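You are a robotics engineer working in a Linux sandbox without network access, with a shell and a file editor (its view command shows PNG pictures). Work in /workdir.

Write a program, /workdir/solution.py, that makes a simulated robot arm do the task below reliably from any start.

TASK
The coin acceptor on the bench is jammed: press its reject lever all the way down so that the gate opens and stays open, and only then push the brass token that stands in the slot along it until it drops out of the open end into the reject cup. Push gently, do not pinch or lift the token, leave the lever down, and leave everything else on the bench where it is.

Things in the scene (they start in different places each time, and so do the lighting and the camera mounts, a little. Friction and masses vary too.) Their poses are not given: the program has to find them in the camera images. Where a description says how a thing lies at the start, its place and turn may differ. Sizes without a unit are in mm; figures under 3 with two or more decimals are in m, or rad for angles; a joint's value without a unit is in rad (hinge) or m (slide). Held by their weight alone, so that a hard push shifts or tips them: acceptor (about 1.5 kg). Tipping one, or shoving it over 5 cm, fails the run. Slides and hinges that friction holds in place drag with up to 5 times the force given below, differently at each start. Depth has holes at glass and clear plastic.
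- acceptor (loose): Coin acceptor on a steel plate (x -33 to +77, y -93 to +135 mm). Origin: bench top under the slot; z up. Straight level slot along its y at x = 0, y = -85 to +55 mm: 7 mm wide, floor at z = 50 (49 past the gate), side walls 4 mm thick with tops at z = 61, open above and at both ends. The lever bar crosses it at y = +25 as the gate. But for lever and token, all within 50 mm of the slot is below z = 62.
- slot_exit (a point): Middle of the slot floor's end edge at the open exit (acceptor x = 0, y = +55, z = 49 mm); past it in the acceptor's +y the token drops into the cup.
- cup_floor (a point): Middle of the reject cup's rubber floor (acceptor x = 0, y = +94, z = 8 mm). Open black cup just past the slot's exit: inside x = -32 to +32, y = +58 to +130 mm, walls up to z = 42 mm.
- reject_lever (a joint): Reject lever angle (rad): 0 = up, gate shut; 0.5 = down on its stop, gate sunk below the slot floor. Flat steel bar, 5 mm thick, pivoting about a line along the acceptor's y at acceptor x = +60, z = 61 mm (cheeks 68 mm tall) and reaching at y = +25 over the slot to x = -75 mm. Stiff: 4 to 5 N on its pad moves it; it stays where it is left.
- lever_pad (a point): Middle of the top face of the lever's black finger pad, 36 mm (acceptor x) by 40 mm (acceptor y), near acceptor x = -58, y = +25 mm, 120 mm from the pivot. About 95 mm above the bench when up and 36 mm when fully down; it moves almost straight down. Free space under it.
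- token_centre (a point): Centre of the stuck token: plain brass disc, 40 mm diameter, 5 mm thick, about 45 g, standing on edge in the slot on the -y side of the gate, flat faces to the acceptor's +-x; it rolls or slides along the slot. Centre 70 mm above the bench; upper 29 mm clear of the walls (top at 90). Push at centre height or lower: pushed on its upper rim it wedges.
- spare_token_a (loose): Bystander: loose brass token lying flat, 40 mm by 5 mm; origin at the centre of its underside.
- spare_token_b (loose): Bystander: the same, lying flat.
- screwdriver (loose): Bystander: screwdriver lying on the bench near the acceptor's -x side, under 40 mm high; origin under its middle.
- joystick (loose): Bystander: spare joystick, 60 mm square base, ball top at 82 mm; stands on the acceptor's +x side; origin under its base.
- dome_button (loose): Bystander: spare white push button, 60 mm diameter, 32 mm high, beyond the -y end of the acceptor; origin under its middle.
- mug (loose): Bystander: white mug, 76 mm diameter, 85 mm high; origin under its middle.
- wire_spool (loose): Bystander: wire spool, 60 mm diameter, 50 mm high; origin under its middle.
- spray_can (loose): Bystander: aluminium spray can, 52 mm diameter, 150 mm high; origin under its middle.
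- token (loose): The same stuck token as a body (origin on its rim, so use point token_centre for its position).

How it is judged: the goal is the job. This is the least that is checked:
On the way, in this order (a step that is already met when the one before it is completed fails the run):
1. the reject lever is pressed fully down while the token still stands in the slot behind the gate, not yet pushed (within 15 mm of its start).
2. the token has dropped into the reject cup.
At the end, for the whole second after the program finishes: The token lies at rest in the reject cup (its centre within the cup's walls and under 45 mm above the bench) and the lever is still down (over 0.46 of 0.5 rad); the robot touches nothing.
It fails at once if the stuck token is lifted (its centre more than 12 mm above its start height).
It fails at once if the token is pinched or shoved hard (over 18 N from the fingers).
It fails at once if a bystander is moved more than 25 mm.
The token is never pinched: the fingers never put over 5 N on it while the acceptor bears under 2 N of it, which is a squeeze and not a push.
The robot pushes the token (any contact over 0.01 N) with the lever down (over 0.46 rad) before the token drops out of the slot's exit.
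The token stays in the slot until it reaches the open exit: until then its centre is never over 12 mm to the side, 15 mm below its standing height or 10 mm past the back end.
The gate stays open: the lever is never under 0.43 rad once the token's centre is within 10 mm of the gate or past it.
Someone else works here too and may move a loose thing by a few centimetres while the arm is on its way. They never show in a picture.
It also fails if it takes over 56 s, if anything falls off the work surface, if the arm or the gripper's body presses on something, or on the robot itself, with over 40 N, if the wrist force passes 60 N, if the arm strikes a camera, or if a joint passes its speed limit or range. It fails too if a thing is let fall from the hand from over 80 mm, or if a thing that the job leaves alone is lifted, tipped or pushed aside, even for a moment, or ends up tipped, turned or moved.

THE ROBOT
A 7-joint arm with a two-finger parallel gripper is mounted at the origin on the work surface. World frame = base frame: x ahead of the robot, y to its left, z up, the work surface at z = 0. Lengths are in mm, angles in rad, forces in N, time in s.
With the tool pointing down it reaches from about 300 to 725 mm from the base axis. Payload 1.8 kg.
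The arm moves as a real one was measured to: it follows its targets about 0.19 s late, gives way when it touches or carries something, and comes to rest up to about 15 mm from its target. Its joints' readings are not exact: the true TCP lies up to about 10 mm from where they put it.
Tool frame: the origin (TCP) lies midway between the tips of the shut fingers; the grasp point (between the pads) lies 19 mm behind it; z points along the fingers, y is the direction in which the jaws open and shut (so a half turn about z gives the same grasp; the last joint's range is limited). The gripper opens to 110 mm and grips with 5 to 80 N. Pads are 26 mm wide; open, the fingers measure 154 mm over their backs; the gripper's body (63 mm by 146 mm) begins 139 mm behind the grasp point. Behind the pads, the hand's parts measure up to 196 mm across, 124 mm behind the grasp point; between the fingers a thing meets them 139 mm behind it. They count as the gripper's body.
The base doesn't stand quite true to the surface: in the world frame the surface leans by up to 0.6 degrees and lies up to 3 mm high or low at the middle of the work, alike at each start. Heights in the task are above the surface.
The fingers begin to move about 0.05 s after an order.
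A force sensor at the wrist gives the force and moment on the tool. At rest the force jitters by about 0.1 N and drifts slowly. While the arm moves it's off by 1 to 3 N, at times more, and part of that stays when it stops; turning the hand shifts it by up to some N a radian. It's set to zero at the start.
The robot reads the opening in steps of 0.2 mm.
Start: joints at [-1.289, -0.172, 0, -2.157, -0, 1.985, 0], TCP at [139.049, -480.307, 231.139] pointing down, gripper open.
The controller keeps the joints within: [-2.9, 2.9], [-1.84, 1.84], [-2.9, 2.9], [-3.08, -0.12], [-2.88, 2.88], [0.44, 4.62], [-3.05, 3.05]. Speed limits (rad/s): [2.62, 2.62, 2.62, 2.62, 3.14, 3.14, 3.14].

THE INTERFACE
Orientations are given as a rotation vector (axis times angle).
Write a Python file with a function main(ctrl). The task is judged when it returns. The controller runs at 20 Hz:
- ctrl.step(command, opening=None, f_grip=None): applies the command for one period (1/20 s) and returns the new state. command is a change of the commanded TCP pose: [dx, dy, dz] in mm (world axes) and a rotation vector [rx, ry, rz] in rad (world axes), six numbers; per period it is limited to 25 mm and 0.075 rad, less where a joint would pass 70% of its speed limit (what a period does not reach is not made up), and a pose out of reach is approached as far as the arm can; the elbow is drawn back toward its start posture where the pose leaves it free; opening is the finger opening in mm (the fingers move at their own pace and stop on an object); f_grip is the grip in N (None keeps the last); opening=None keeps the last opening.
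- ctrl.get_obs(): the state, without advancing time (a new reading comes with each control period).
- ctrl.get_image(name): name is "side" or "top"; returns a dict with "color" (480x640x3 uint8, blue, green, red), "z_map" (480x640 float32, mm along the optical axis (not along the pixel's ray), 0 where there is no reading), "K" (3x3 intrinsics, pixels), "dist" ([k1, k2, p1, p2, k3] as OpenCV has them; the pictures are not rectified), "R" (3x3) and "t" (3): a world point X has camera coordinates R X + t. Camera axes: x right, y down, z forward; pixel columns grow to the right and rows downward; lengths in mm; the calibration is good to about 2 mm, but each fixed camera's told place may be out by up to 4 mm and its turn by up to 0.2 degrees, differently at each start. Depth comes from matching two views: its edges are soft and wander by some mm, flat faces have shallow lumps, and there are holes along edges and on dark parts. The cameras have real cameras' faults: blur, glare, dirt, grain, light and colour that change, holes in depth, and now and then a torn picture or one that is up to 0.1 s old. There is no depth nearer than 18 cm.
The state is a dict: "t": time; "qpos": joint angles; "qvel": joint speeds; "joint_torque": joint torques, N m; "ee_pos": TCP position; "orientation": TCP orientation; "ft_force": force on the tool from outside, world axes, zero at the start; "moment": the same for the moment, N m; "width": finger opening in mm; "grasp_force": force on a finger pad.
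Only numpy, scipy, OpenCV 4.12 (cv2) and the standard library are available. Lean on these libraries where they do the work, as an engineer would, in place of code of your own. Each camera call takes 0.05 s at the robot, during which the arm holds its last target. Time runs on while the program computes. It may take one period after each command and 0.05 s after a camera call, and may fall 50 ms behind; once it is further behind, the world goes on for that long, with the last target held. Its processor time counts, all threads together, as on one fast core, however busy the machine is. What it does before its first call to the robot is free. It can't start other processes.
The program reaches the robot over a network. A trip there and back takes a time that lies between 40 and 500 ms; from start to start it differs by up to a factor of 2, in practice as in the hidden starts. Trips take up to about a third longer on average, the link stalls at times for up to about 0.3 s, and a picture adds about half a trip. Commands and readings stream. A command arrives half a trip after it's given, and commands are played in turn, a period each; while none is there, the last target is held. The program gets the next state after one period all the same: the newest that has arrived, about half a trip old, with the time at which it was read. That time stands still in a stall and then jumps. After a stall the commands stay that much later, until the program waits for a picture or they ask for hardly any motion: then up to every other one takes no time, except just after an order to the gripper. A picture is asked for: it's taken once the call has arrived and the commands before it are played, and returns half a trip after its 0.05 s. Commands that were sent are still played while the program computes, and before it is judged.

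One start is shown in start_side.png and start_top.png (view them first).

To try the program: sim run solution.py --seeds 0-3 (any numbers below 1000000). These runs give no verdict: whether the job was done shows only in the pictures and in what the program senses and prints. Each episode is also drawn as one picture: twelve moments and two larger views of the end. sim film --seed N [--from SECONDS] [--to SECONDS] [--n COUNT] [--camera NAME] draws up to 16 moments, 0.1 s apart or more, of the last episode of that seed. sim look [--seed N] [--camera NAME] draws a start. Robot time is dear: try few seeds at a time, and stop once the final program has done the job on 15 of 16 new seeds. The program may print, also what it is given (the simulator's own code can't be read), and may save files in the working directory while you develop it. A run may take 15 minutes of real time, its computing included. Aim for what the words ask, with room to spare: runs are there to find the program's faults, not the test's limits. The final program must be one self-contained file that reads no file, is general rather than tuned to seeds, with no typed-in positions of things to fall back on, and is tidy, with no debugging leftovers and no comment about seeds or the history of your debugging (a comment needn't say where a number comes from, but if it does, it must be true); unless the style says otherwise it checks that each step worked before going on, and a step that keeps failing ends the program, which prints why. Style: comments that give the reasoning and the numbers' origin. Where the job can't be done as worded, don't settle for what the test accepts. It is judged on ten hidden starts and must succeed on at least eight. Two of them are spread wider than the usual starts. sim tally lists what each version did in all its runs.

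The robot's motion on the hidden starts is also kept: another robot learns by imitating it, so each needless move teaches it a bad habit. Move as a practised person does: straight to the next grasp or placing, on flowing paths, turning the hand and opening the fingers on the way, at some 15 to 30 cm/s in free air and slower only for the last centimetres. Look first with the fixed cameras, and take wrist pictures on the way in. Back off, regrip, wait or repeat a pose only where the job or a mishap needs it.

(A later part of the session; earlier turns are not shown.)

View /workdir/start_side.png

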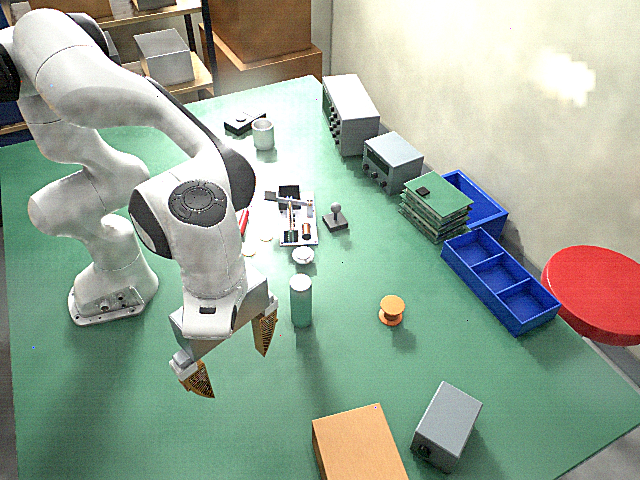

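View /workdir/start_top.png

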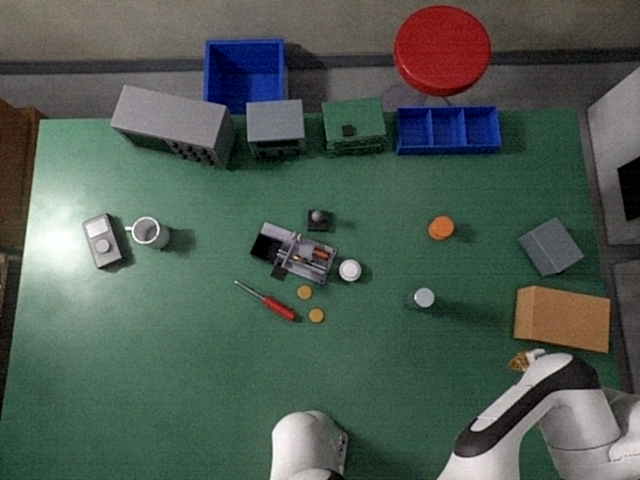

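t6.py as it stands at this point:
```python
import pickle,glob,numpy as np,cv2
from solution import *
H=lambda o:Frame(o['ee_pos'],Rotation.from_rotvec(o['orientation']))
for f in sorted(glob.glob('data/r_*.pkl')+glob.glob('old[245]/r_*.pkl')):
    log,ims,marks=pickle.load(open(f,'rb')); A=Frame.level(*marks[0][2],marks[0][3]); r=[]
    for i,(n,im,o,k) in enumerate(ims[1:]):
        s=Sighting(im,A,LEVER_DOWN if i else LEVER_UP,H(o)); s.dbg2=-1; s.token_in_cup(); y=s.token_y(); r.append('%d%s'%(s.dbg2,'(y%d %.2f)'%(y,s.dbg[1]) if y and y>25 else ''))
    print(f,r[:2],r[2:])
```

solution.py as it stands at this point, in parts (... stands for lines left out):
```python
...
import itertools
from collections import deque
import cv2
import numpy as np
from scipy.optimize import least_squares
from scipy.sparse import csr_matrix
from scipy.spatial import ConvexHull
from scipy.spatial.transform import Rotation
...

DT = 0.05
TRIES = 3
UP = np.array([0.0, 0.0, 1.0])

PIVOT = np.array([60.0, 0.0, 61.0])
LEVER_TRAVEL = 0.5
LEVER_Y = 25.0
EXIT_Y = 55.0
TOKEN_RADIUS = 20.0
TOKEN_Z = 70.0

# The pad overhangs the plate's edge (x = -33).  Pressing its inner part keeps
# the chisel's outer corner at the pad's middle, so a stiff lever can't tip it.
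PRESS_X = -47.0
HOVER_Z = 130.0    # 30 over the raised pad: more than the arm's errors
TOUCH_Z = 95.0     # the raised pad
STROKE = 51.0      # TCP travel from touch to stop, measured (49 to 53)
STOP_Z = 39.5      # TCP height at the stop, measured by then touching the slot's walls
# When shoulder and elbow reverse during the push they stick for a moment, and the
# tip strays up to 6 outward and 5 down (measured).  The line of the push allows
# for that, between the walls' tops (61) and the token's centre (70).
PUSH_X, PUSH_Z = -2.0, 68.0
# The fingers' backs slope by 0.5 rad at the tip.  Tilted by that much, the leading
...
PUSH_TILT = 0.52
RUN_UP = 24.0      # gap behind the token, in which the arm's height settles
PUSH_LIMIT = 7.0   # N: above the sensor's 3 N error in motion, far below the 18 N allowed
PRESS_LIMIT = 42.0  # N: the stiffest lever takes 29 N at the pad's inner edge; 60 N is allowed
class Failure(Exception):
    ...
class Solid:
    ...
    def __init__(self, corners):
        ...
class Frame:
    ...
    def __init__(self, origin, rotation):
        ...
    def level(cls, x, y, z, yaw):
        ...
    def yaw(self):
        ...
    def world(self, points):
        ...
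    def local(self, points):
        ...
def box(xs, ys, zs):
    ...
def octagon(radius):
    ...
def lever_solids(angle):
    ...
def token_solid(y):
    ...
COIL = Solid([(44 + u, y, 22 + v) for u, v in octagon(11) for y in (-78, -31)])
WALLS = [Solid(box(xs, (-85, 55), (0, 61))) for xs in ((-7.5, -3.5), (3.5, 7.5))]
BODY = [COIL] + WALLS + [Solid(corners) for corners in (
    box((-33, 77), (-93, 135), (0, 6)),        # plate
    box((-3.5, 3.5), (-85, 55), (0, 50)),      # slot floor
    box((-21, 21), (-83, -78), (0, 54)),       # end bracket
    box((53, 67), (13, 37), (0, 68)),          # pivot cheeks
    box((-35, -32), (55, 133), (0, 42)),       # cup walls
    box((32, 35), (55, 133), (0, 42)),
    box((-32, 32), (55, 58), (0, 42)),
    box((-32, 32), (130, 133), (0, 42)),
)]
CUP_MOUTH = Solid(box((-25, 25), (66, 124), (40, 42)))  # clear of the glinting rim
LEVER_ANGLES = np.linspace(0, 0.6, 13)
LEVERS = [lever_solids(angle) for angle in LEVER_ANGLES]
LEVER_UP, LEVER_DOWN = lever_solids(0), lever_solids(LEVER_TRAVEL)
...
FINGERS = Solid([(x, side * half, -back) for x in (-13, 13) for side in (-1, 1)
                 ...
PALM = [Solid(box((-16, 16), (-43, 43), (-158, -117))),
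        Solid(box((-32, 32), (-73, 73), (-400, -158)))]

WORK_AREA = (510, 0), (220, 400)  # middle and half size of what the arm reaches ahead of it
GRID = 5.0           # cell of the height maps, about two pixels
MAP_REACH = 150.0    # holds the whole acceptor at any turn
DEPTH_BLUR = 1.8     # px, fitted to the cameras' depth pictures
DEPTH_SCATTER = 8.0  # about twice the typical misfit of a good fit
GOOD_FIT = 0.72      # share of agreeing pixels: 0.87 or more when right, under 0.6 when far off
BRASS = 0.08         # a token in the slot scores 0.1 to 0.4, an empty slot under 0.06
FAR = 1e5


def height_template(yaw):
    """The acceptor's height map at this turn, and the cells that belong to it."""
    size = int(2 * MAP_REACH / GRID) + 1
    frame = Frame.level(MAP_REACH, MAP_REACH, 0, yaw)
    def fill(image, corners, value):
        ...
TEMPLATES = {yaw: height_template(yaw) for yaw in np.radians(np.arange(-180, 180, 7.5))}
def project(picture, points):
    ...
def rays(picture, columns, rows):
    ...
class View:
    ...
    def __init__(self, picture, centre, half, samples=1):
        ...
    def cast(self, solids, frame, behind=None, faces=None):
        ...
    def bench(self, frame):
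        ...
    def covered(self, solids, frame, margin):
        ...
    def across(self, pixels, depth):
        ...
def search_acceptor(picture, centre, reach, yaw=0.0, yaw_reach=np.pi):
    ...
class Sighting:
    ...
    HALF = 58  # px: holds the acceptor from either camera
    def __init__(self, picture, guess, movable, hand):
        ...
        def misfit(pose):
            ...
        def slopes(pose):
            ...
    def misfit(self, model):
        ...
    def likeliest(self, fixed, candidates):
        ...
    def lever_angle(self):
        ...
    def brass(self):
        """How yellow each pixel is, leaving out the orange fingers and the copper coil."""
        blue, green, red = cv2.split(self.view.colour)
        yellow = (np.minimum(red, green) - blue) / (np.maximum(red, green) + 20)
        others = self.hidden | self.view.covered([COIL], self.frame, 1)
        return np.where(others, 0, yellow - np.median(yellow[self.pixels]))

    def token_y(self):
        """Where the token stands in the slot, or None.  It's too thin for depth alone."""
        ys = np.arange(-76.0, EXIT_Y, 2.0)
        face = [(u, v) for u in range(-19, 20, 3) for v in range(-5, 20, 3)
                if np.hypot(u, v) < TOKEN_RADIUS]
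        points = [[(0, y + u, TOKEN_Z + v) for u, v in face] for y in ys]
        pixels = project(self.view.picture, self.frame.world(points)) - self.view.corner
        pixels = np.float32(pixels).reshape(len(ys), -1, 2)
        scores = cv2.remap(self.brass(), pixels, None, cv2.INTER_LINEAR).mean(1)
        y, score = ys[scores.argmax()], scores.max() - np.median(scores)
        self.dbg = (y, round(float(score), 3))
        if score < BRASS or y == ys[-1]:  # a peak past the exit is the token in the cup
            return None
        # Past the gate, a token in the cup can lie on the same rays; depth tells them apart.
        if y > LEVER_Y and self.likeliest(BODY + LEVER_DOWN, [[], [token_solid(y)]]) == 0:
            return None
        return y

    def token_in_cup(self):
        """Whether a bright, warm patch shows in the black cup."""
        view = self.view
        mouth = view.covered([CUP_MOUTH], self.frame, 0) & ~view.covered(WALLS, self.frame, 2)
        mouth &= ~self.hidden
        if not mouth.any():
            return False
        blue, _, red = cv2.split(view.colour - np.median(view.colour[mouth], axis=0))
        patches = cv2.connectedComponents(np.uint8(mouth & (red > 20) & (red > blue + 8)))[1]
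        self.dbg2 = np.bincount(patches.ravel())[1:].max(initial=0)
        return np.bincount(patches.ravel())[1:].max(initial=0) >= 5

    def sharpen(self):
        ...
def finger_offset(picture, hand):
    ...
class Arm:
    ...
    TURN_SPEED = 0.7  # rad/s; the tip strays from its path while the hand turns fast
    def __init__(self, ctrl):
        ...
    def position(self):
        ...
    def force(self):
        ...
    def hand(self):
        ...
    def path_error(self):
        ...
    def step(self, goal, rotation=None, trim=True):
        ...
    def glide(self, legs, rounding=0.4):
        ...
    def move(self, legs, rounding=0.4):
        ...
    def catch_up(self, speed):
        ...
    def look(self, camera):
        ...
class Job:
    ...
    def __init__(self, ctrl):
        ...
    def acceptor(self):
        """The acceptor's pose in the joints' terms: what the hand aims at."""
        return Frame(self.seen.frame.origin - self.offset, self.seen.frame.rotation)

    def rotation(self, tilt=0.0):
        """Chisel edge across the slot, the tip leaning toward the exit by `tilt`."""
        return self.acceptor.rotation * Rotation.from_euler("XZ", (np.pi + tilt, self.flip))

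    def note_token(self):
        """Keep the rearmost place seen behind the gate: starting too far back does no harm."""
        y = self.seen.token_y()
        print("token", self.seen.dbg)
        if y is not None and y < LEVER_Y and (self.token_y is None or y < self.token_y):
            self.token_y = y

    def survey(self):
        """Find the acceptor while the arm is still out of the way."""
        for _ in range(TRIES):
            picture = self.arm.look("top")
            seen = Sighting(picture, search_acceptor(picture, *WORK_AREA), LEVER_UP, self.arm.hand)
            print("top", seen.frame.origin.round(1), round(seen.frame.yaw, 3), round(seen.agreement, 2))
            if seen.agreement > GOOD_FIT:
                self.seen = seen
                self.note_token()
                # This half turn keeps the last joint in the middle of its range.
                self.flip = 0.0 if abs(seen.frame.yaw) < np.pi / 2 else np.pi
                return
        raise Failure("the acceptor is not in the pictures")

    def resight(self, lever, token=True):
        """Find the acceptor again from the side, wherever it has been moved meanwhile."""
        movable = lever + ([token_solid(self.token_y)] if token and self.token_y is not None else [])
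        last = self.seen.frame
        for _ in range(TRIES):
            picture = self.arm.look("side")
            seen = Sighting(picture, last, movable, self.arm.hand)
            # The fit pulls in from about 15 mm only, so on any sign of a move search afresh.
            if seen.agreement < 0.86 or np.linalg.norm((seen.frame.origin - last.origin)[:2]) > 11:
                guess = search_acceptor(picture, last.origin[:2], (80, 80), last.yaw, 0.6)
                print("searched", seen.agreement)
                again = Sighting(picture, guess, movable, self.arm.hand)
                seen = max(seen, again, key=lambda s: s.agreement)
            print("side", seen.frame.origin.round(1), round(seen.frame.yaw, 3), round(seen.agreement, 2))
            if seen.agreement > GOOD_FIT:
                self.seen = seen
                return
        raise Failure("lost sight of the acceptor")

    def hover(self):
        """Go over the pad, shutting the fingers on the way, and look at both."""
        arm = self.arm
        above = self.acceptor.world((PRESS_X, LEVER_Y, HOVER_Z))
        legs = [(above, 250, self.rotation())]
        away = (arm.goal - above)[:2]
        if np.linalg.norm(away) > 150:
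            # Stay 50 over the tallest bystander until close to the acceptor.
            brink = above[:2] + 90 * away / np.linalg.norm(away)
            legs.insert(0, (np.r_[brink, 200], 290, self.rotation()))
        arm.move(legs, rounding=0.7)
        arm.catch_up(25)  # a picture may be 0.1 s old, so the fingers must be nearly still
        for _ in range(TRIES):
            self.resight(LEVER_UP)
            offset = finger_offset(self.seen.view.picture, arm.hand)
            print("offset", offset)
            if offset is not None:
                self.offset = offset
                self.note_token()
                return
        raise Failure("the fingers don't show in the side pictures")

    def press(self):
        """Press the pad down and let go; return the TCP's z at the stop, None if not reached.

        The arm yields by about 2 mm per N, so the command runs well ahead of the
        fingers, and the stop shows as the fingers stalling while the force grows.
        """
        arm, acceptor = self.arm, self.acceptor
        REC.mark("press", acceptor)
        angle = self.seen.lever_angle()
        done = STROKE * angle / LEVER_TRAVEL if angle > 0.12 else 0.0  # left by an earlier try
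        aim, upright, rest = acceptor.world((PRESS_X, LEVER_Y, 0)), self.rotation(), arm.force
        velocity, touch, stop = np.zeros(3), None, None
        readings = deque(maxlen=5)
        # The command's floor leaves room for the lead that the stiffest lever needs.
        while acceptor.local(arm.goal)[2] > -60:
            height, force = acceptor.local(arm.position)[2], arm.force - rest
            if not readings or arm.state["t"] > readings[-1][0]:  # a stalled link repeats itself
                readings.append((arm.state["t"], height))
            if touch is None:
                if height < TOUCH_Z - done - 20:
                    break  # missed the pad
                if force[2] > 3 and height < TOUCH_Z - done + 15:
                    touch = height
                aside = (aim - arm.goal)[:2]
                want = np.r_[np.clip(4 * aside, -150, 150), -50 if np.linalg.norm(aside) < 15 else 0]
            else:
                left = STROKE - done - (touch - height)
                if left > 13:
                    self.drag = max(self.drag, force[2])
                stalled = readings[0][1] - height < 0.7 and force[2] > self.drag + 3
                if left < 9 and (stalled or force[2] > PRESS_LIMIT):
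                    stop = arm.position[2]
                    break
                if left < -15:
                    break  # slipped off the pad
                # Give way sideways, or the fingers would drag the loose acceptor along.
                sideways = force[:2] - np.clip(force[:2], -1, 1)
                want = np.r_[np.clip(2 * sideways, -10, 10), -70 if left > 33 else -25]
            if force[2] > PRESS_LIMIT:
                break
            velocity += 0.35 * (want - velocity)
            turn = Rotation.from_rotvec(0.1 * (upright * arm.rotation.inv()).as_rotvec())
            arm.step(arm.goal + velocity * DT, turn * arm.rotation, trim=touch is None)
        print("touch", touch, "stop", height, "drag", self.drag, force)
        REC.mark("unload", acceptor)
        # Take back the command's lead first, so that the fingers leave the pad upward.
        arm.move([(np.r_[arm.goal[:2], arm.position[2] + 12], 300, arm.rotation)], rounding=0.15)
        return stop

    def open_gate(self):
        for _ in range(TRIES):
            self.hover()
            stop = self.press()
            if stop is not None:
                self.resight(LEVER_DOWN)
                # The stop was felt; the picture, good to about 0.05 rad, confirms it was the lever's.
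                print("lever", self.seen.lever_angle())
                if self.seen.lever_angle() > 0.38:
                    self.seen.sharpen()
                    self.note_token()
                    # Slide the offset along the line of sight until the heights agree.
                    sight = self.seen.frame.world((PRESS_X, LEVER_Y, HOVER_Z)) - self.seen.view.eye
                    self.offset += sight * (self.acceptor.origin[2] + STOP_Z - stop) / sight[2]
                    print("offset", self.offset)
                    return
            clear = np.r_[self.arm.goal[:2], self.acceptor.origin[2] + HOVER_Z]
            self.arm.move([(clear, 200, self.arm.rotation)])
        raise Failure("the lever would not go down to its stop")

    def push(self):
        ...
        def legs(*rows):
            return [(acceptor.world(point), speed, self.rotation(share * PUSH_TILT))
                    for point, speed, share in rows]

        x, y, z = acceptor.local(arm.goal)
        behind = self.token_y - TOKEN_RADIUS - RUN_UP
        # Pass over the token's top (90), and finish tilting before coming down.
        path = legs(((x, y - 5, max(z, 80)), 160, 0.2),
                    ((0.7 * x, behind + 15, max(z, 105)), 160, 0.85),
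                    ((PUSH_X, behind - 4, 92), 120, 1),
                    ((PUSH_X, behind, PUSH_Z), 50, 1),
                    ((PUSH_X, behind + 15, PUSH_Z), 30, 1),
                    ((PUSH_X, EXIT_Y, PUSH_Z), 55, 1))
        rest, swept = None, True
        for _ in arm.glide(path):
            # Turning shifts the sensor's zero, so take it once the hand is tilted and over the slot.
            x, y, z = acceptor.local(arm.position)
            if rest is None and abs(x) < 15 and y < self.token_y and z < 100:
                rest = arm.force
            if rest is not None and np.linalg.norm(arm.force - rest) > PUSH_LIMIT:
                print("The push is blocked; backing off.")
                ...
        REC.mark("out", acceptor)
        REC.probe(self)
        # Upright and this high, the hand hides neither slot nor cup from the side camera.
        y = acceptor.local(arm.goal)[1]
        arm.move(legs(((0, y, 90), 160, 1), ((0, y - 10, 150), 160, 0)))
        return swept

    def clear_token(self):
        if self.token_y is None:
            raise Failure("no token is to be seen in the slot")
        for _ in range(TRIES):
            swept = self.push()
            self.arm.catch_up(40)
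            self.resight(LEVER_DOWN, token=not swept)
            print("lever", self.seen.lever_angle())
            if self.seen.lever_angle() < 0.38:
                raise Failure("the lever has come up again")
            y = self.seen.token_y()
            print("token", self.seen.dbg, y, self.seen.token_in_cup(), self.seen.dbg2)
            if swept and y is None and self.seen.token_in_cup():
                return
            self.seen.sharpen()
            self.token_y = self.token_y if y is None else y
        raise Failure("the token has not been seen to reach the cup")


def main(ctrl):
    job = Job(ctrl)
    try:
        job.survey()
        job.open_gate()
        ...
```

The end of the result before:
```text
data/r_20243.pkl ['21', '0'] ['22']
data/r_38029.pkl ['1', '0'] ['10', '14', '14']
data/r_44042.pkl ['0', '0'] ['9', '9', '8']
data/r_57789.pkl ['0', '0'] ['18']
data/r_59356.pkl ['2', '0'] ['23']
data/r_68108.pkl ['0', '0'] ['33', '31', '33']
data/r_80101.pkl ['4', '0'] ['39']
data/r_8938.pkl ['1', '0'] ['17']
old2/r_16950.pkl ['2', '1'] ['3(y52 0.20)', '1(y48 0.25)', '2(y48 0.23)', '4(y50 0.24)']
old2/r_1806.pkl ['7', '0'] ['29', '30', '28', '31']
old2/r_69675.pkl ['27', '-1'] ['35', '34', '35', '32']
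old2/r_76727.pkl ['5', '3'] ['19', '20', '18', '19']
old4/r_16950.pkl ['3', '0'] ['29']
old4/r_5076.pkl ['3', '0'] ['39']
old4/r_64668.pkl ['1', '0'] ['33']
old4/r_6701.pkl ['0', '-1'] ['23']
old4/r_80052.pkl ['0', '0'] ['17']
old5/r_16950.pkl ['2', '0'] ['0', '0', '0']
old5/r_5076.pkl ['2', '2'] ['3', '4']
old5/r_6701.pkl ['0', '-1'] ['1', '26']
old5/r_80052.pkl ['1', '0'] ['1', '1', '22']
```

```bash
cd /workdir; python3 - <<'E'
import re
s=open('solution.py').read()
keep=('The push is blocked','Done:','Stopped:')
s='\n'.join(l for l in s.split('\n') if not (('print(' in l and not any(k in l for k in keep)) or 'REC.' in l or 'self.dbg' in l))
s=s.replace("max(initial=0) >= 5\n","max(initial=0) >= 6  # empty: to 4; token: 8 up\n")
s=s.replace("BRASS = 0.08         # a token in the slot scores 0.1 to 0.4, an empty slot under 0.06\n","""# Yellowness along the slot: a token gives 0.1 to 0.3 from above and up to 0.5 from
# the side, where colour fringes on an empty slot can reach 0.14.
BRASS = {"top": 0.08, "side": 0.16}
""")
s=s.replace("def token_y(self):","def token_y(self, threshold):").replace("if score < BRASS or","if score < threshold or")
s=s.replace("def note_token(self):","def note_token(self, camera):").replace("""        y = self.seen.token_y()
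        if y is not None and y < LEVER_Y and""","""        y = self.seen.token_y(BRASS[camera])
        if y is not None and y < LEVER_Y and""")
s=s.replace("self.seen = seen\n                self.note_token()",'self.seen = seen\n                self.note_token("top")').replace("self.note_token()",'self.note_token("side")')
a=s.index("    def clear_token"); b=s.index("def main")
s=s[:a]+'''    def clear_token(self):
        if self.token_y is None:  # not made out in this light: sweep the whole slot
            self.token_y = BACK_Y + TOKEN_RADIUS
        for _ in range(TRIES):
            swept = self.push()
            self.arm.catch_up(40)
            self.resight(LEVER_DOWN, token=not swept)
            if self.seen.lever_angle() < LEVER_SEEN_DOWN:
                raise Failure("the lever has come up again")
            y = self.seen.token_y(BRASS["side"])
            # A token caught at the exit can show against the cup as if it were in it.
            if swept and self.seen.token_in_cup() and (y is None or y < LEVER_Y):
                return
            self.seen.sharpen()
            self.token_y = self.token_y if y is None else y
        raise Failure("the token was not seen to reach the cup")


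'''+s[b:]
s=s.replace("EXIT_Y = 55.0\n","BACK_Y, EXIT_Y = -85.0, 55.0\n").replace("LEVER_Y = 25.0\n","LEVER_SEEN_DOWN = 0.38  # pictures put a lever on its stop at 0.45 to 0.55\nLEVER_Y = 25.0\n")
s=s.replace("""the picture, good to about 0.05 rad, confirms it was the lever's.""","the picture confirms that it was the lever's.").replace("lever_angle() > 0.38","lever_angle() > LEVER_SEEN_DOWN")
s=s.replace("STROKE = 51.0      # TCP travel from touch to stop, measured (49 to 53)","STROKE = 52.0      # TCP travel from touch to stop, measured (48 to 57)")
s=s.replace('''                if force[2] > 3 and height < TOUCH_Z - done + 15:
                    touch = height
''','''                # The lever takes 4 N or more, which can be slow to build up on the soft arm.
                if force[2] > 2.8 and height < TOUCH_Z - done + 15:
                    touch = max(height, TOUCH_Z - done - 10)
''')
s=s.replace('''                if left > 13:
''','''                # The touch is good to a few mm: the drag is taken well short of the
                # stop, and a stall counts only near it.
                if left > 13:
''')
s=s.replace('''                want = np.r_[np.clip(2 * sideways''','''                # Slow down early: the arm takes some 20 mm to follow.
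                want = np.r_[np.clip(2 * sideways''')
s=s.replace('''                aside = (aim''','''                # Line up first if the acceptor was found far from where it had been.
                aside = (aim''')
open('solution.py','w').write(s)
E
cat > inj.txt <<'E'

import numpy as _np
_survey,_hover,_push=Job.survey,Job.hover,Job.push
def survey(s):
    _survey(s); f=s.seen.frame; s.seen.frame=Frame.level(*(f.origin+[-30,35,0]),f.yaw+.2); s.n=0; s.m=0
def hover(s):
    _hover(s); s.n+=1; print('hover',s.arm.state['t'],s.seen.frame.origin.round(1),s.seen.agreement,s.offset.round(1))
    if s.n==1: s.offset=s.offset+s.seen.frame.axes@[0,45,0]
def push(s):
    s.m+=1; o=s.offset
    if s.m==1: s.offset=o+s.seen.frame.axes@[28,0,0]
    r=_push(s); s.offset=o; print('push',s.arm.state['t'],r,s.token_y); return r
Job.survey,Job.hover,Job.push=survey,hover,push
E
cat solution.py inj.txt > inj.py; sim run inj.py --seeds 20,21; sed -n '/^class Job/,$p' solution.py; awk 'length>100' solution.py
```

```text
seed 20: ran (27.38 s, 1.06 s of it while the program computed)
  peaks (forces smoothed over 0.04 s; joint_speed as a share of its limit): {'wrist_N': 22.62, 'joint_speed': 0.32}
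  printed:
    hover 4.425 [494.2 -15.1  -3.3] 0.918739054290718 [-2.4 -0.8 -1.9]
    hover 8.8083 [493.3 -16.3  -3. ] 0.9453416149068323 [-2.9 -1.8 -3.1]
    push 18.4333 True -46.0
    push 25.3167 True -44.0
    Done: the lever is down and the token is in the cup.
seed 21: ran (19.33 s, 1.07 s of it while the program computed)
  peaks (forces smoothed over 0.04 s; joint_speed as a share of its limit): {'wrist_N': 20.56, 'joint_speed': 0.39}
  printed:
    hover 3.8083 [ 535.1 -106.3   -2.3] 0.9650393700787402 [-6.1  1.2 -1.8]
    hover 8.4167 [ 534.5 -105.9   -1.6] 0.9646592138478183 [-4.7 -0.1 -2.4]
    push 17.5167 True -12.0
    Done: the lever is down and the token is in the cup.
seed 20 drawn, picture: /workdir/pics/film_37_20.png
seed 21 drawn, picture: /workdir/pics/film_37_21.png
2 run
class Job:
    """The steps, and what is known so far about the acceptor."""

    def __init__(self, ctrl):
        self.arm = Arm(ctrl)
        self.seen = None           # the latest good sighting
        self.offset = np.zeros(3)  # the fingers as the side camera sees them, less the joints' TCP
        self.token_y = None
        self.drag = 0.0            # force that keeps the lever moving
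        self.flip = 0.0            # which half turn of the chisel is used

    @property
    def acceptor(self):
        """The acceptor's pose in the joints' terms: what the hand aims at."""
        return Frame(self.seen.frame.origin - self.offset, self.seen.frame.rotation)

    def rotation(self, tilt=0.0):
        """Chisel edge across the slot, the tip leaning toward the exit by `tilt`."""
        return self.acceptor.rotation * Rotation.from_euler("XZ", (np.pi + tilt, self.flip))

    def note_token(self, camera):
        """Keep the rearmost place seen behind the gate: starting too far back does no harm."""
        y = self.seen.token_y(BRASS[camera])
        if y is not None and y < LEVER_Y and (self.token_y is None or y < self.token_y):
            self.token_y = y

    def survey(self):
        """Find the acceptor while the arm is still out of the way."""
        for _ in range(TRIES):
            picture = self.arm.look("top")
            seen = Sighting(picture, search_acceptor(picture, *WORK_AREA), LEVER_UP, self.arm.hand)
            if seen.agreement > GOOD_FIT:
                self.seen = seen
                self.note_token("top")
                # This half turn keeps the last joint in the middle of its range.
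                self.flip = 0.0 if abs(seen.frame.yaw) < np.pi / 2 else np.pi
                return
        raise Failure("the acceptor is not in the pictures")

    def resight(self, lever, token=True):
        """Find the acceptor again from the side, wherever it has been moved meanwhile."""
        movable = lever + ([token_solid(self.token_y)] if token and self.token_y is not None else [])
        last = self.seen.frame
        for _ in range(TRIES):
            picture = self.arm.look("side")
            seen = Sighting(picture, last, movable, self.arm.hand)
            # The fit pulls in from about 15 mm only, so on any sign of a move search afresh.
            if seen.agreement < 0.86 or np.linalg.norm((seen.frame.origin - last.origin)[:2]) > 11:
                guess = search_acceptor(picture, last.origin[:2], (80, 80), last.yaw, 0.6)
                again = Sighting(picture, guess, movable, self.arm.hand)
                seen = max(seen, again, key=lambda s: s.agreement)
            if seen.agreement > GOOD_FIT:
                self.seen = seen
                return
        raise Failure("lost sight of the acceptor")

    def hover(self):
        """Go over the pad, shutting the fingers on the way, and look at both."""
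        arm = self.arm
        above = self.acceptor.world((PRESS_X, LEVER_Y, HOVER_Z))
        legs = [(above, 250, self.rotation())]
        away = (arm.goal - above)[:2]
        if np.linalg.norm(away) > 150:
            # Stay 50 over the tallest bystander until close to the acceptor.
            brink = above[:2] + 90 * away / np.linalg.norm(away)
            legs.insert(0, (np.r_[brink, 200], 290, self.rotation()))
        arm.move(legs, rounding=0.7)
        arm.catch_up(25)  # a picture may be 0.1 s old, so the fingers must be nearly still
        for _ in range(TRIES):
            self.resight(LEVER_UP)
            offset = finger_offset(self.seen.view.picture, arm.hand)
            if offset is not None:
                self.offset = offset
                self.note_token("side")
                return
        raise Failure("the fingers don't show in the side pictures")

    def press(self):
        """Press the pad down and let go; return the TCP's z at the stop, None if not reached.

        The arm yields by about 2 mm per N, so the command runs well ahead of the
        fingers, and the stop shows as the fingers stalling while the force grows.
        """
        arm, acceptor = self.arm, self.acceptor
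        angle = self.seen.lever_angle()
        done = STROKE * angle / LEVER_TRAVEL if angle > 0.12 else 0.0  # left by an earlier try
        aim, upright, rest = acceptor.world((PRESS_X, LEVER_Y, 0)), self.rotation(), arm.force
        velocity, touch, stop = np.zeros(3), None, None
        readings = deque(maxlen=5)
        # The command's floor leaves room for the lead that the stiffest lever needs.
        while acceptor.local(arm.goal)[2] > -60:
            height, force = acceptor.local(arm.position)[2], arm.force - rest
            if not readings or arm.state["t"] > readings[-1][0]:  # a stalled link repeats itself
                readings.append((arm.state["t"], height))
            if touch is None:
                if height < TOUCH_Z - done - 20:
                    break  # missed the pad
                # The lever takes 4 N or more, which can be slow to build up on the soft arm.
                if force[2] > 2.8 and height < TOUCH_Z - done + 15:
                    touch = max(height, TOUCH_Z - done - 10)
                # Line up first if the acceptor was found far from where it had been.
                aside = (aim - arm.goal)[:2]
                want = np.r_[np.clip(4 * aside, -150, 150), -50 if np.linalg.norm(aside) < 15 else 0]
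            else:
                left = STROKE - done - (touch - height)
                # The touch is good to a few mm: the drag is taken well short of the
                # stop, and a stall counts only near it.
                if left > 13:
                    self.drag = max(self.drag, force[2])
                stalled = readings[0][1] - height < 0.7 and force[2] > self.drag + 3
                if left < 9 and (stalled or force[2] > PRESS_LIMIT):
                    stop = arm.position[2]
                    break
                if left < -15:
                    break  # slipped off the pad
                # Give way sideways, or the fingers would drag the loose acceptor along.
                sideways = force[:2] - np.clip(force[:2], -1, 1)
                # Slow down early: the arm takes some 20 mm to follow.
                want = np.r_[np.clip(2 * sideways, -10, 10), -70 if left > 33 else -25]
            if force[2] > PRESS_LIMIT:
                break
            velocity += 0.35 * (want - velocity)
            turn = Rotation.from_rotvec(0.1 * (upright * arm.rotation.inv()).as_rotvec())
            arm.step(arm.goal + velocity * DT, turn * arm.rotation, trim=touch is None)
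        # Take back the command's lead first, so that the fingers leave the pad upward.
        arm.move([(np.r_[arm.goal[:2], arm.position[2] + 12], 300, arm.rotation)], rounding=0.15)
        return stop

    def open_gate(self):
        for _ in range(TRIES):
            self.hover()
            stop = self.press()
            if stop is not None:
                self.resight(LEVER_DOWN)
                # The stop was felt; the picture confirms that it was the lever's.
                if self.seen.lever_angle() > LEVER_SEEN_DOWN:
                    self.seen.sharpen()
                    self.note_token("side")
                    # Slide the offset along the line of sight until the heights agree.
                    sight = self.seen.frame.world((PRESS_X, LEVER_Y, HOVER_Z)) - self.seen.view.eye
                    self.offset += sight * (self.acceptor.origin[2] + STOP_Z - stop) / sight[2]
                    return
            clear = np.r_[self.arm.goal[:2], self.acceptor.origin[2] + HOVER_Z]
            self.arm.move([(clear, 200, self.arm.rotation)])
        raise Failure("the lever would not go down to its stop")

    def push(self):
        """Swing in behind the token, sweep the slot and rise clear; False if blocked."""
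        arm, acceptor = self.arm, self.acceptor

        def legs(*rows):
            return [(acceptor.world(point), speed, self.rotation(share * PUSH_TILT))
                    for point, speed, share in rows]

        x, y, z = acceptor.local(arm.goal)
        behind = self.token_y - TOKEN_RADIUS - RUN_UP
        # Pass over the token's top (90), and finish tilting before coming down.
        path = legs(((x, y - 5, max(z, 80)), 160, 0.2),
                    ((0.7 * x, behind + 15, max(z, 105)), 160, 0.85),
                    ((PUSH_X, behind - 4, 92), 120, 1),
                    ((PUSH_X, behind, PUSH_Z), 50, 1),
                    ((PUSH_X, behind + 15, PUSH_Z), 30, 1),
                    ((PUSH_X, EXIT_Y, PUSH_Z), 55, 1))
        rest, swept = None, True
        for _ in arm.glide(path):
            # Turning shifts the sensor's zero, so take it once the hand is tilted and over the slot.
            x, y, z = acceptor.local(arm.position)
            if rest is None and abs(x) < 15 and y < self.token_y and z < 100:
                rest = arm.force
            if rest is not None and np.linalg.norm(arm.force - rest) > PUSH_LIMIT:
                print("The push is blocked; backing off.")
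                arm.move(legs(((x, y - 8, z + 5), 200, 1)), rounding=0.15)
                swept = False
                break
        # Upright and this high, the hand hides neither slot nor cup from the side camera.
        y = acceptor.local(arm.goal)[1]
        arm.move(legs(((0, y, 90), 160, 1), ((0, y - 10, 150), 160, 0)))
        return swept

    def clear_token(self):
        if self.token_y is None:  # not made out in this light: sweep the whole slot
            self.token_y = BACK_Y + TOKEN_RADIUS
        for _ in range(TRIES):
            swept = self.push()
            self.arm.catch_up(40)
            self.resight(LEVER_DOWN, token=not swept)
            if self.seen.lever_angle() < LEVER_SEEN_DOWN:
                raise Failure("the lever has come up again")
            y = self.seen.token_y(BRASS["side"])
            # A token caught at the exit can show against the cup as if it were in it.
            if swept and self.seen.token_in_cup() and (y is None or y < LEVER_Y):
                return
            self.seen.sharpen()
            self.token_y = self.token_y if y is None else y
        raise Failure("the token was not seen to reach the cup")


def main(ctrl):
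    job = Job(ctrl)
    try:
        job.survey()
        job.open_gate()
        job.clear_token()
        print("Done: the lever is down and the token is in the cup.")
    except Failure as reason:
        print("Stopped:", reason)
        return np.append(np.multiply(pixels, depth / self.picture["K"][0, 0]), 0) @ self.picture["R"]
        shifted = np.stack([cv2.getRectSubPix(shade, used.shape, tuple(middle + 2 * np.array(s)))[used]
            member = csr_matrix((np.ones(used.sum(), np.float32), (faces[used], np.arange(used.sum()))))
        movable = lever + ([token_solid(self.token_y)] if token and self.token_y is not None else [])
                want = np.r_[np.clip(4 * aside, -150, 150), -50 if np.linalg.norm(aside) < 15 else 0]
            # Turning shifts the sensor's zero, so take it once the hand is tilted and over the slot.
```

```bash
cd /workdir; python3 -c "
import cv2,numpy as np
r=[]
for s in (20,21):
    a=cv2.imread('pics/film_37_%d.png'%s); r.append(cv2.resize(a[675+120:675+330,600+190:600+420],None,fx=4,fy=4,interpolation=cv2.INTER_CUBIC))
cv2.imwrite('pics/a.png',np.hstack(r))"; sim film --seed 21 --from 12 --to 18 --n 16 --camera side
```

View /workdir/pics/a.png

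```text
picture: /workdir/pics/part_0_21.png
```

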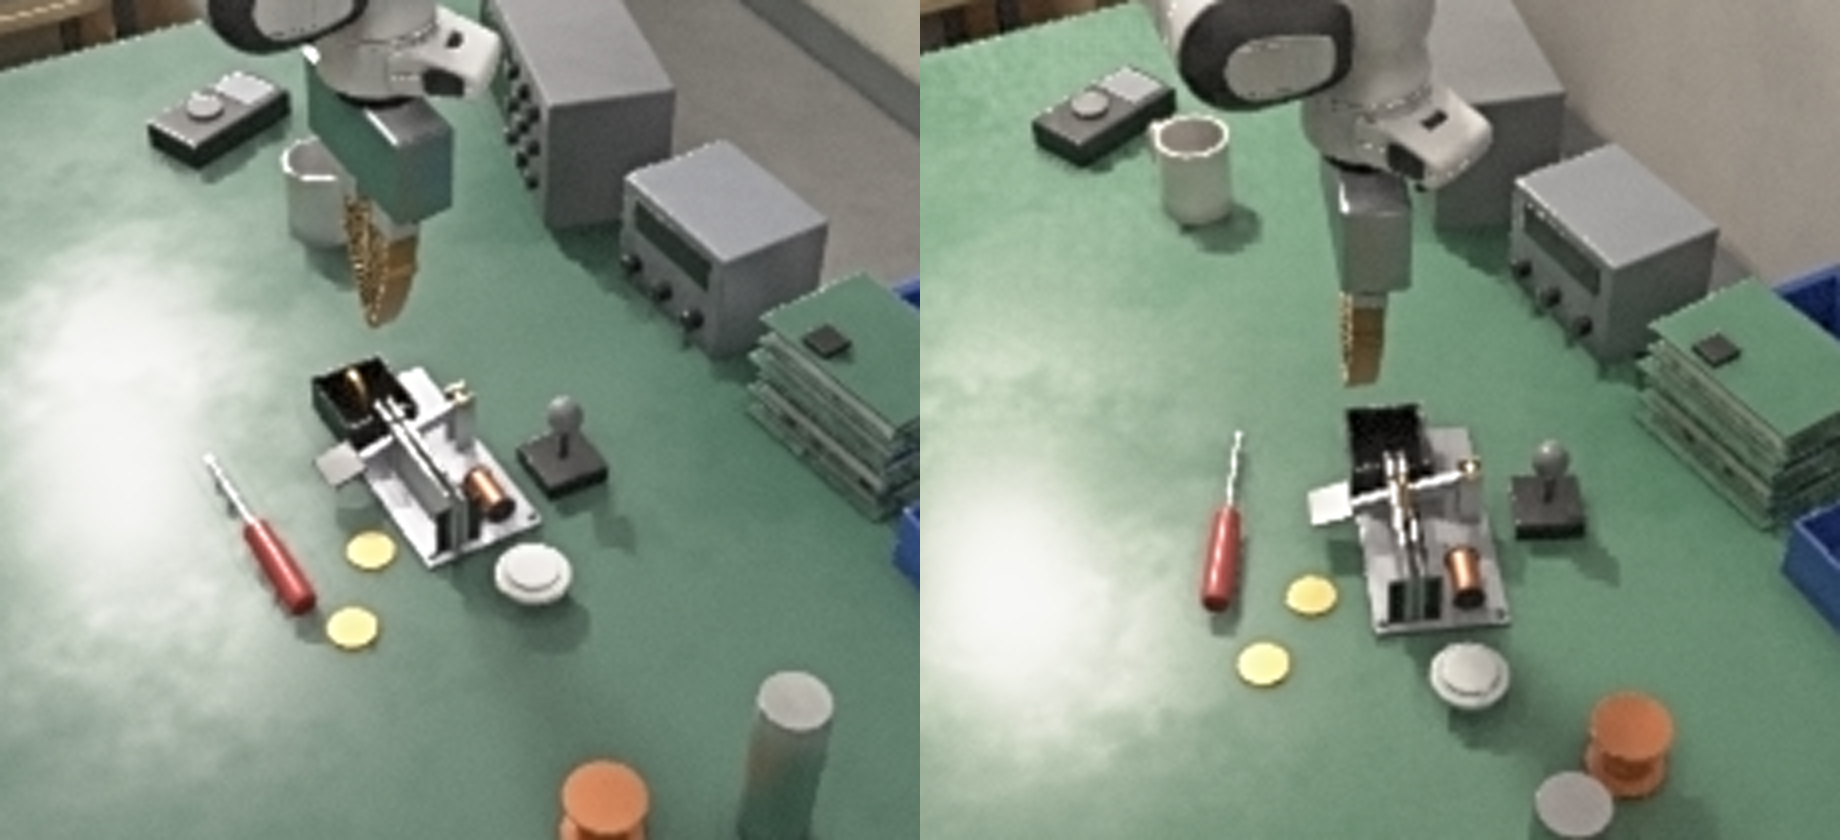

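```bash
cd /workdir; cat > rec.txt <<'E'

_tic=Sighting.token_in_cup
def tic(s):
    import pickle,os
    r=_tic(s); y=s.token_y(.16); print('cup',r,y); pickle.dump((s.view.picture,s.frame.origin,s.frame.yaw,s.hand.origin,s.hand.rotation.as_rotvec()),open('/workdir/data/cup_%d.pkl'%abs(s.view.picture['t'][0]*1000+len(os.listdir('/workdir/data'))),'wb')); return r
Sighting.token_in_cup=tic
E
cat solution.py inj.txt rec.txt > inj.py; sim run inj.py --seeds 21; python3 - <<'E'
import pickle,glob,numpy as np,cv2
from solution import *
T=[]
for f in sorted(glob.glob('data/cup_*')):
    im,p,yaw,hp,hr=pickle.load(open(f,'rb')); s=Sighting(im,Frame.level(*p,yaw),LEVER_DOWN,Frame(hp,Rotation.from_rotvec(hr))); view=s.view
    mouth = view.covered([CUP_MOUTH], s.frame, 0) & ~view.covered(WALLS, s.frame, 2)&~s.hidden
    blue, _, red = cv2.split(view.colour - np.median(view.colour[mouth], axis=0)); m=mouth & (red > 20) & (red > blue + 8)
    a=view.colour.astype(np.uint8); b=a.copy(); b[mouth]//=2; b[mouth,0]+=100; b[m]=(255,0,255); T+=[cv2.resize(x[10:90,20:100],None,fx=8,fy=8,interpolation=0) for x in(a,b)]
    print(np.c_[red[m],blue[m]])
cv2.imwrite('pics/a.png',np.hstack(T))
E
```

View /workdir/pics/a.png

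```text
seed 21: ran (25.28 s, 1.01 s of it while the program computed)
  peaks (forces smoothed over 0.04 s; joint_speed as a share of its limit): {'wrist_N': 21.83, 'joint_speed': 0.39}
  printed:
    hover 3.625 [ 534.5 -106.9   -2.2] 0.9515331355093967 [-6.1  1.2 -1.8]
    hover 8.2 [ 535.7 -106.8   -1.7] 0.9529454022988506 [-5.3 -1.1 -3.6]
    push 17.475 True -16.0
    cup False -4.0
    push 23.45 True -4.0
    cup True None
    Done: the lever is down and the token is in the cup.
seed 21 drawn, picture: /workdir/pics/film_38_21.png
1 run
[[101.5  64.5]
 [ 52.5  -3.5]
 [ 24.5  -3.5]
 [ 20.5  -3.5]
 [ 45.5  24.5]
 [253.5 230.5]
 [177.5  88.5]
 [ 29.5  -3.5]
 [253.5 193.5]
 [ 34.5  -3.5]
 [ 29.5  16.5]
 [253.5 119.5]
 [ 35.5  -3.5]
 [205.5  35.5]
 [253.5 135.5]
 [ 88.5  -3.5]
 [ 59.5  38.5]
 [158.5  -2.5]
 [253.5 128.5]
 [ 67.5  -3.5]
 [ 53.5  29.5]
 [ 90.5  -3.5]
 [240.5  93.5]
 [ 81.5   2.5]
 [ 38.5  -3.5]
 [ 28.5  -3.5]
 [ 64.5  37.5]
 [106.5  -3.5]
 [ 47.5  -3.5]
 [ 34.5   2.5]
 [ 49.5  24.5]
 [105.5  41.5]
 [ 67.5   7.5]
 [ 21.5  -3.5]
 [ 54.5  22.5]
 [ 30.5  -3.5]
 [ 45.5  10.5]
 [ 31.5  13.5]
 [ 29.5   8.5]
 [ 20.5  -3.5]
 [ 23.5   0.5]
 [ 57.5  26.5]
 [ 69.5  51.5]
 [ 99.5  61.5]
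 [ 73.5  35.5]
 [ 38.5   5.5]
 [ 52.5  23.5]]
[[ 33.   18.5]
 [ 41.    6.5]
 [ 58.   25.5]
 [ 30.   16.5]
 [ 24.    6.5]
 [ 57.   16.5]
 [ 37.   24.5]
 [ 51.   -0.5]
 [ 47.   33.5]
 [ 30.    6.5]
 [ 42.   27.5]
 [ 23.   -4.5]
 [ 41.   -5.5]
 [ 25.  -11.5]
 [ 25.  -11.5]
 [ 42.   -9.5]
 [ 44.    4.5]
 [ 36.   20.5]
 [ 55.   34.5]
 [ 29.    0.5]
 [ 29.    6.5]
 [ 24.  -11.5]
 [ 48.   13.5]
 [ 48.  -11.5]
 [ 30.   21.5]
 [ 44.    9.5]
 [ 22.    6.5]
 [ 48.   27.5]
 [ 34.   24.5]
 [ 47.   28.5]
 [ 43.   29.5]
 [ 75.   52.5]
 [ 57.   32.5]
 [ 46.   34.5]]
```

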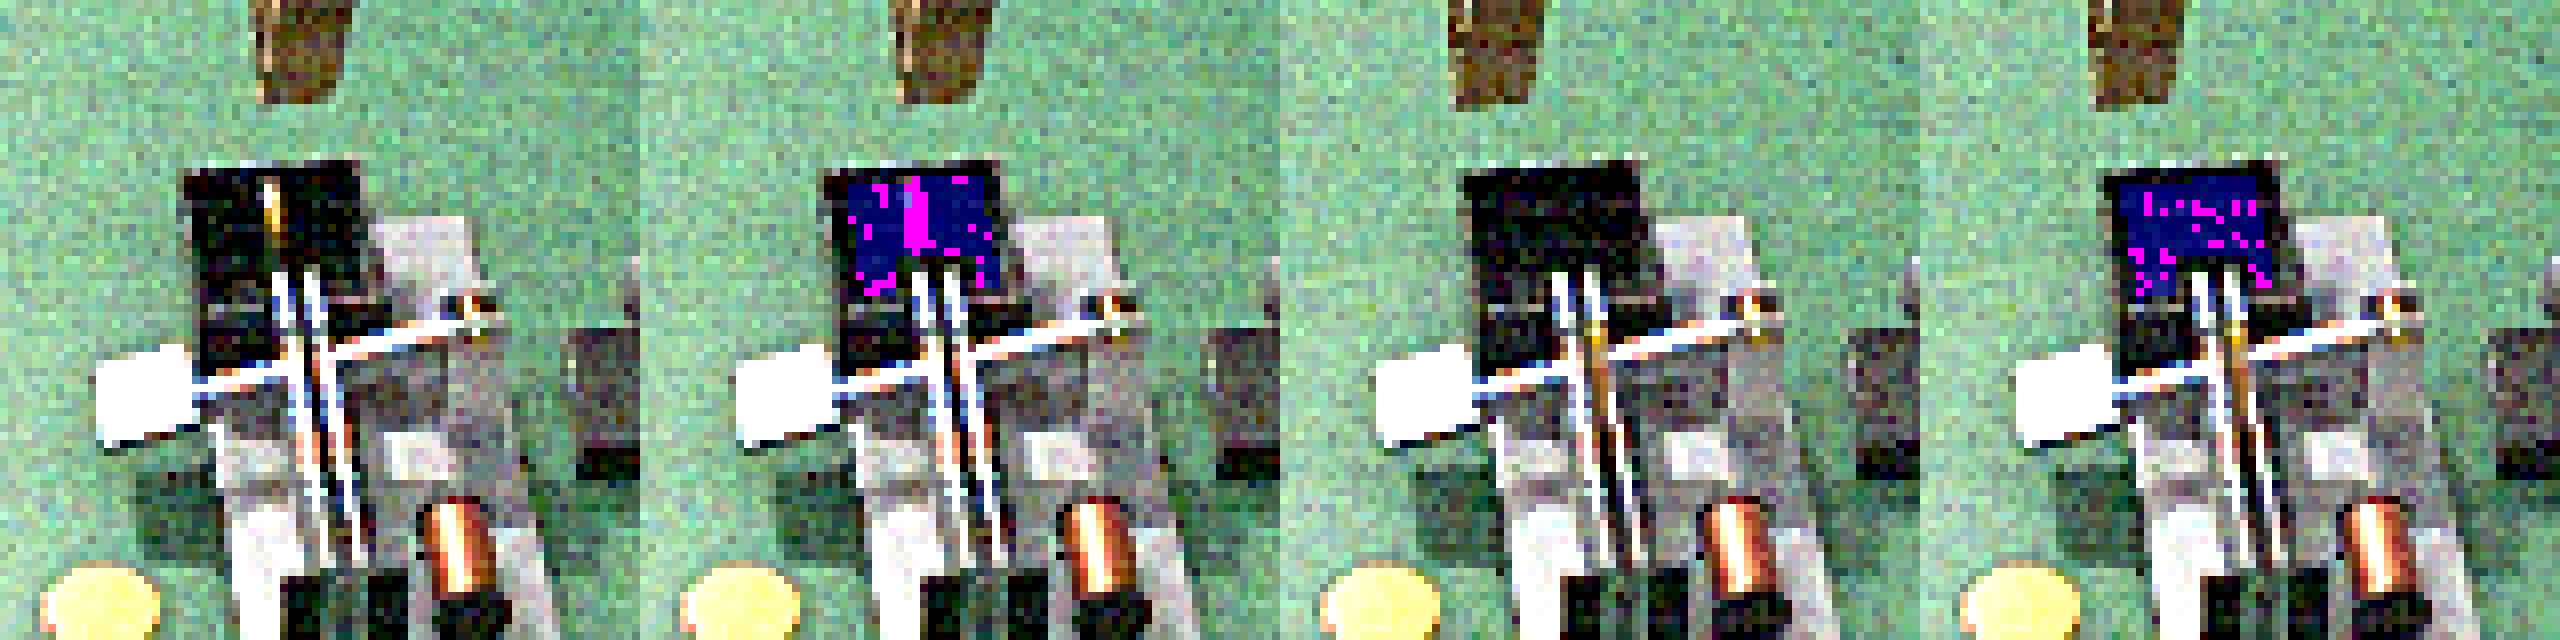

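```bash
cd /workdir; cat > t6.py <<'E'
import pickle,glob,numpy as np,cv2
from solution import *
H=lambda o:Frame(o['ee_pos'],Rotation.from_rotvec(o['orientation']))
def sc(s):
    view=s.view; mouth = view.covered([CUP_MOUTH], s.frame, 0) & ~view.covered(WALLS, s.frame, 2)&~s.hidden
    red=view.colour[...,2]-np.median(view.colour[mouth,2]); grain=np.percentile(np.abs(red[mouth]),70)
    peak=cv2.GaussianBlur(np.float32(red*mouth),(0,0),1.2).max()
    return '%d/%.0f=%.1f'%(peak,grain,peak/(12+1.5*grain))
for f in sorted(glob.glob('data/cup_*')):
    im,p,yaw,hp,hr=pickle.load(open(f,'rb')); print(sc(Sighting(im,Frame.level(*p,yaw),LEVER_DOWN,Frame(hp,Rotation.from_rotvec(hr)))))
for f in sorted(glob.glob('data/r_*.pkl')+glob.glob('old[245]/r_*.pkl')):
    log,ims,marks=pickle.load(open(f,'rb')); A=Frame.level(*marks[0][2],marks[0][3])
    print(f,[sc(Sighting(im,A,LEVER_DOWN,H(o))) for n,im,o,k in ims[3:]])
E
python3 t6.py
```

```text
148/23=3.2
36/23=0.8
data/r_20243.pkl ['99/11=3.5']
data/r_38029.pkl ['106/12=3.6', '105/13=3.4', '104/12=3.5']
data/r_44042.pkl ['42/10=1.5', '45/10=1.7', '45/10=1.7']
data/r_57789.pkl ['66/12=2.3']
data/r_59356.pkl ['139/9=5.6']
data/r_68108.pkl ['135/9=5.3', '130/8=5.3', '128/10=4.8']
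data/r_80101.pkl ['174/18=4.5']
data/r_8938.pkl ['157/0=13.2']
old2/r_16950.pkl ['11/5=0.6', '10/7=0.5', '10/7=0.5', '12/6=0.6']
old2/r_1806.pkl ['165/0=13.8', '178/5=8.9', '178/0=14.8', '178/6=8.5']
old2/r_69675.pkl ['147/3=9.0', '144/0=11.7', '148/0=12.4', '148/2=9.9']
old2/r_76727.pkl ['128/22=2.9', '122/26=2.4', '123/25=2.5', '118/27=2.3']
old4/r_16950.pkl ['163/7=7.3']
old4/r_5076.pkl ['173/21=4.0']
old4/r_64668.pkl ['129/15=3.7']
old4/r_6701.pkl ['102/19=2.5']
old4/r_80052.pkl ['137/20=3.3']
old5/r_16950.pkl ['13/7=0.6', '10/6=0.5', '12/7=0.6']
old5/r_5076.pkl ['23/14=0.7', '18/14=0.6']
old5/r_6701.pkl ['11/10=0.4', '82/22=1.9']
old5/r_80052.pkl ['19/14=0.6', '16/14=0.5', '144/21=3.3']
```

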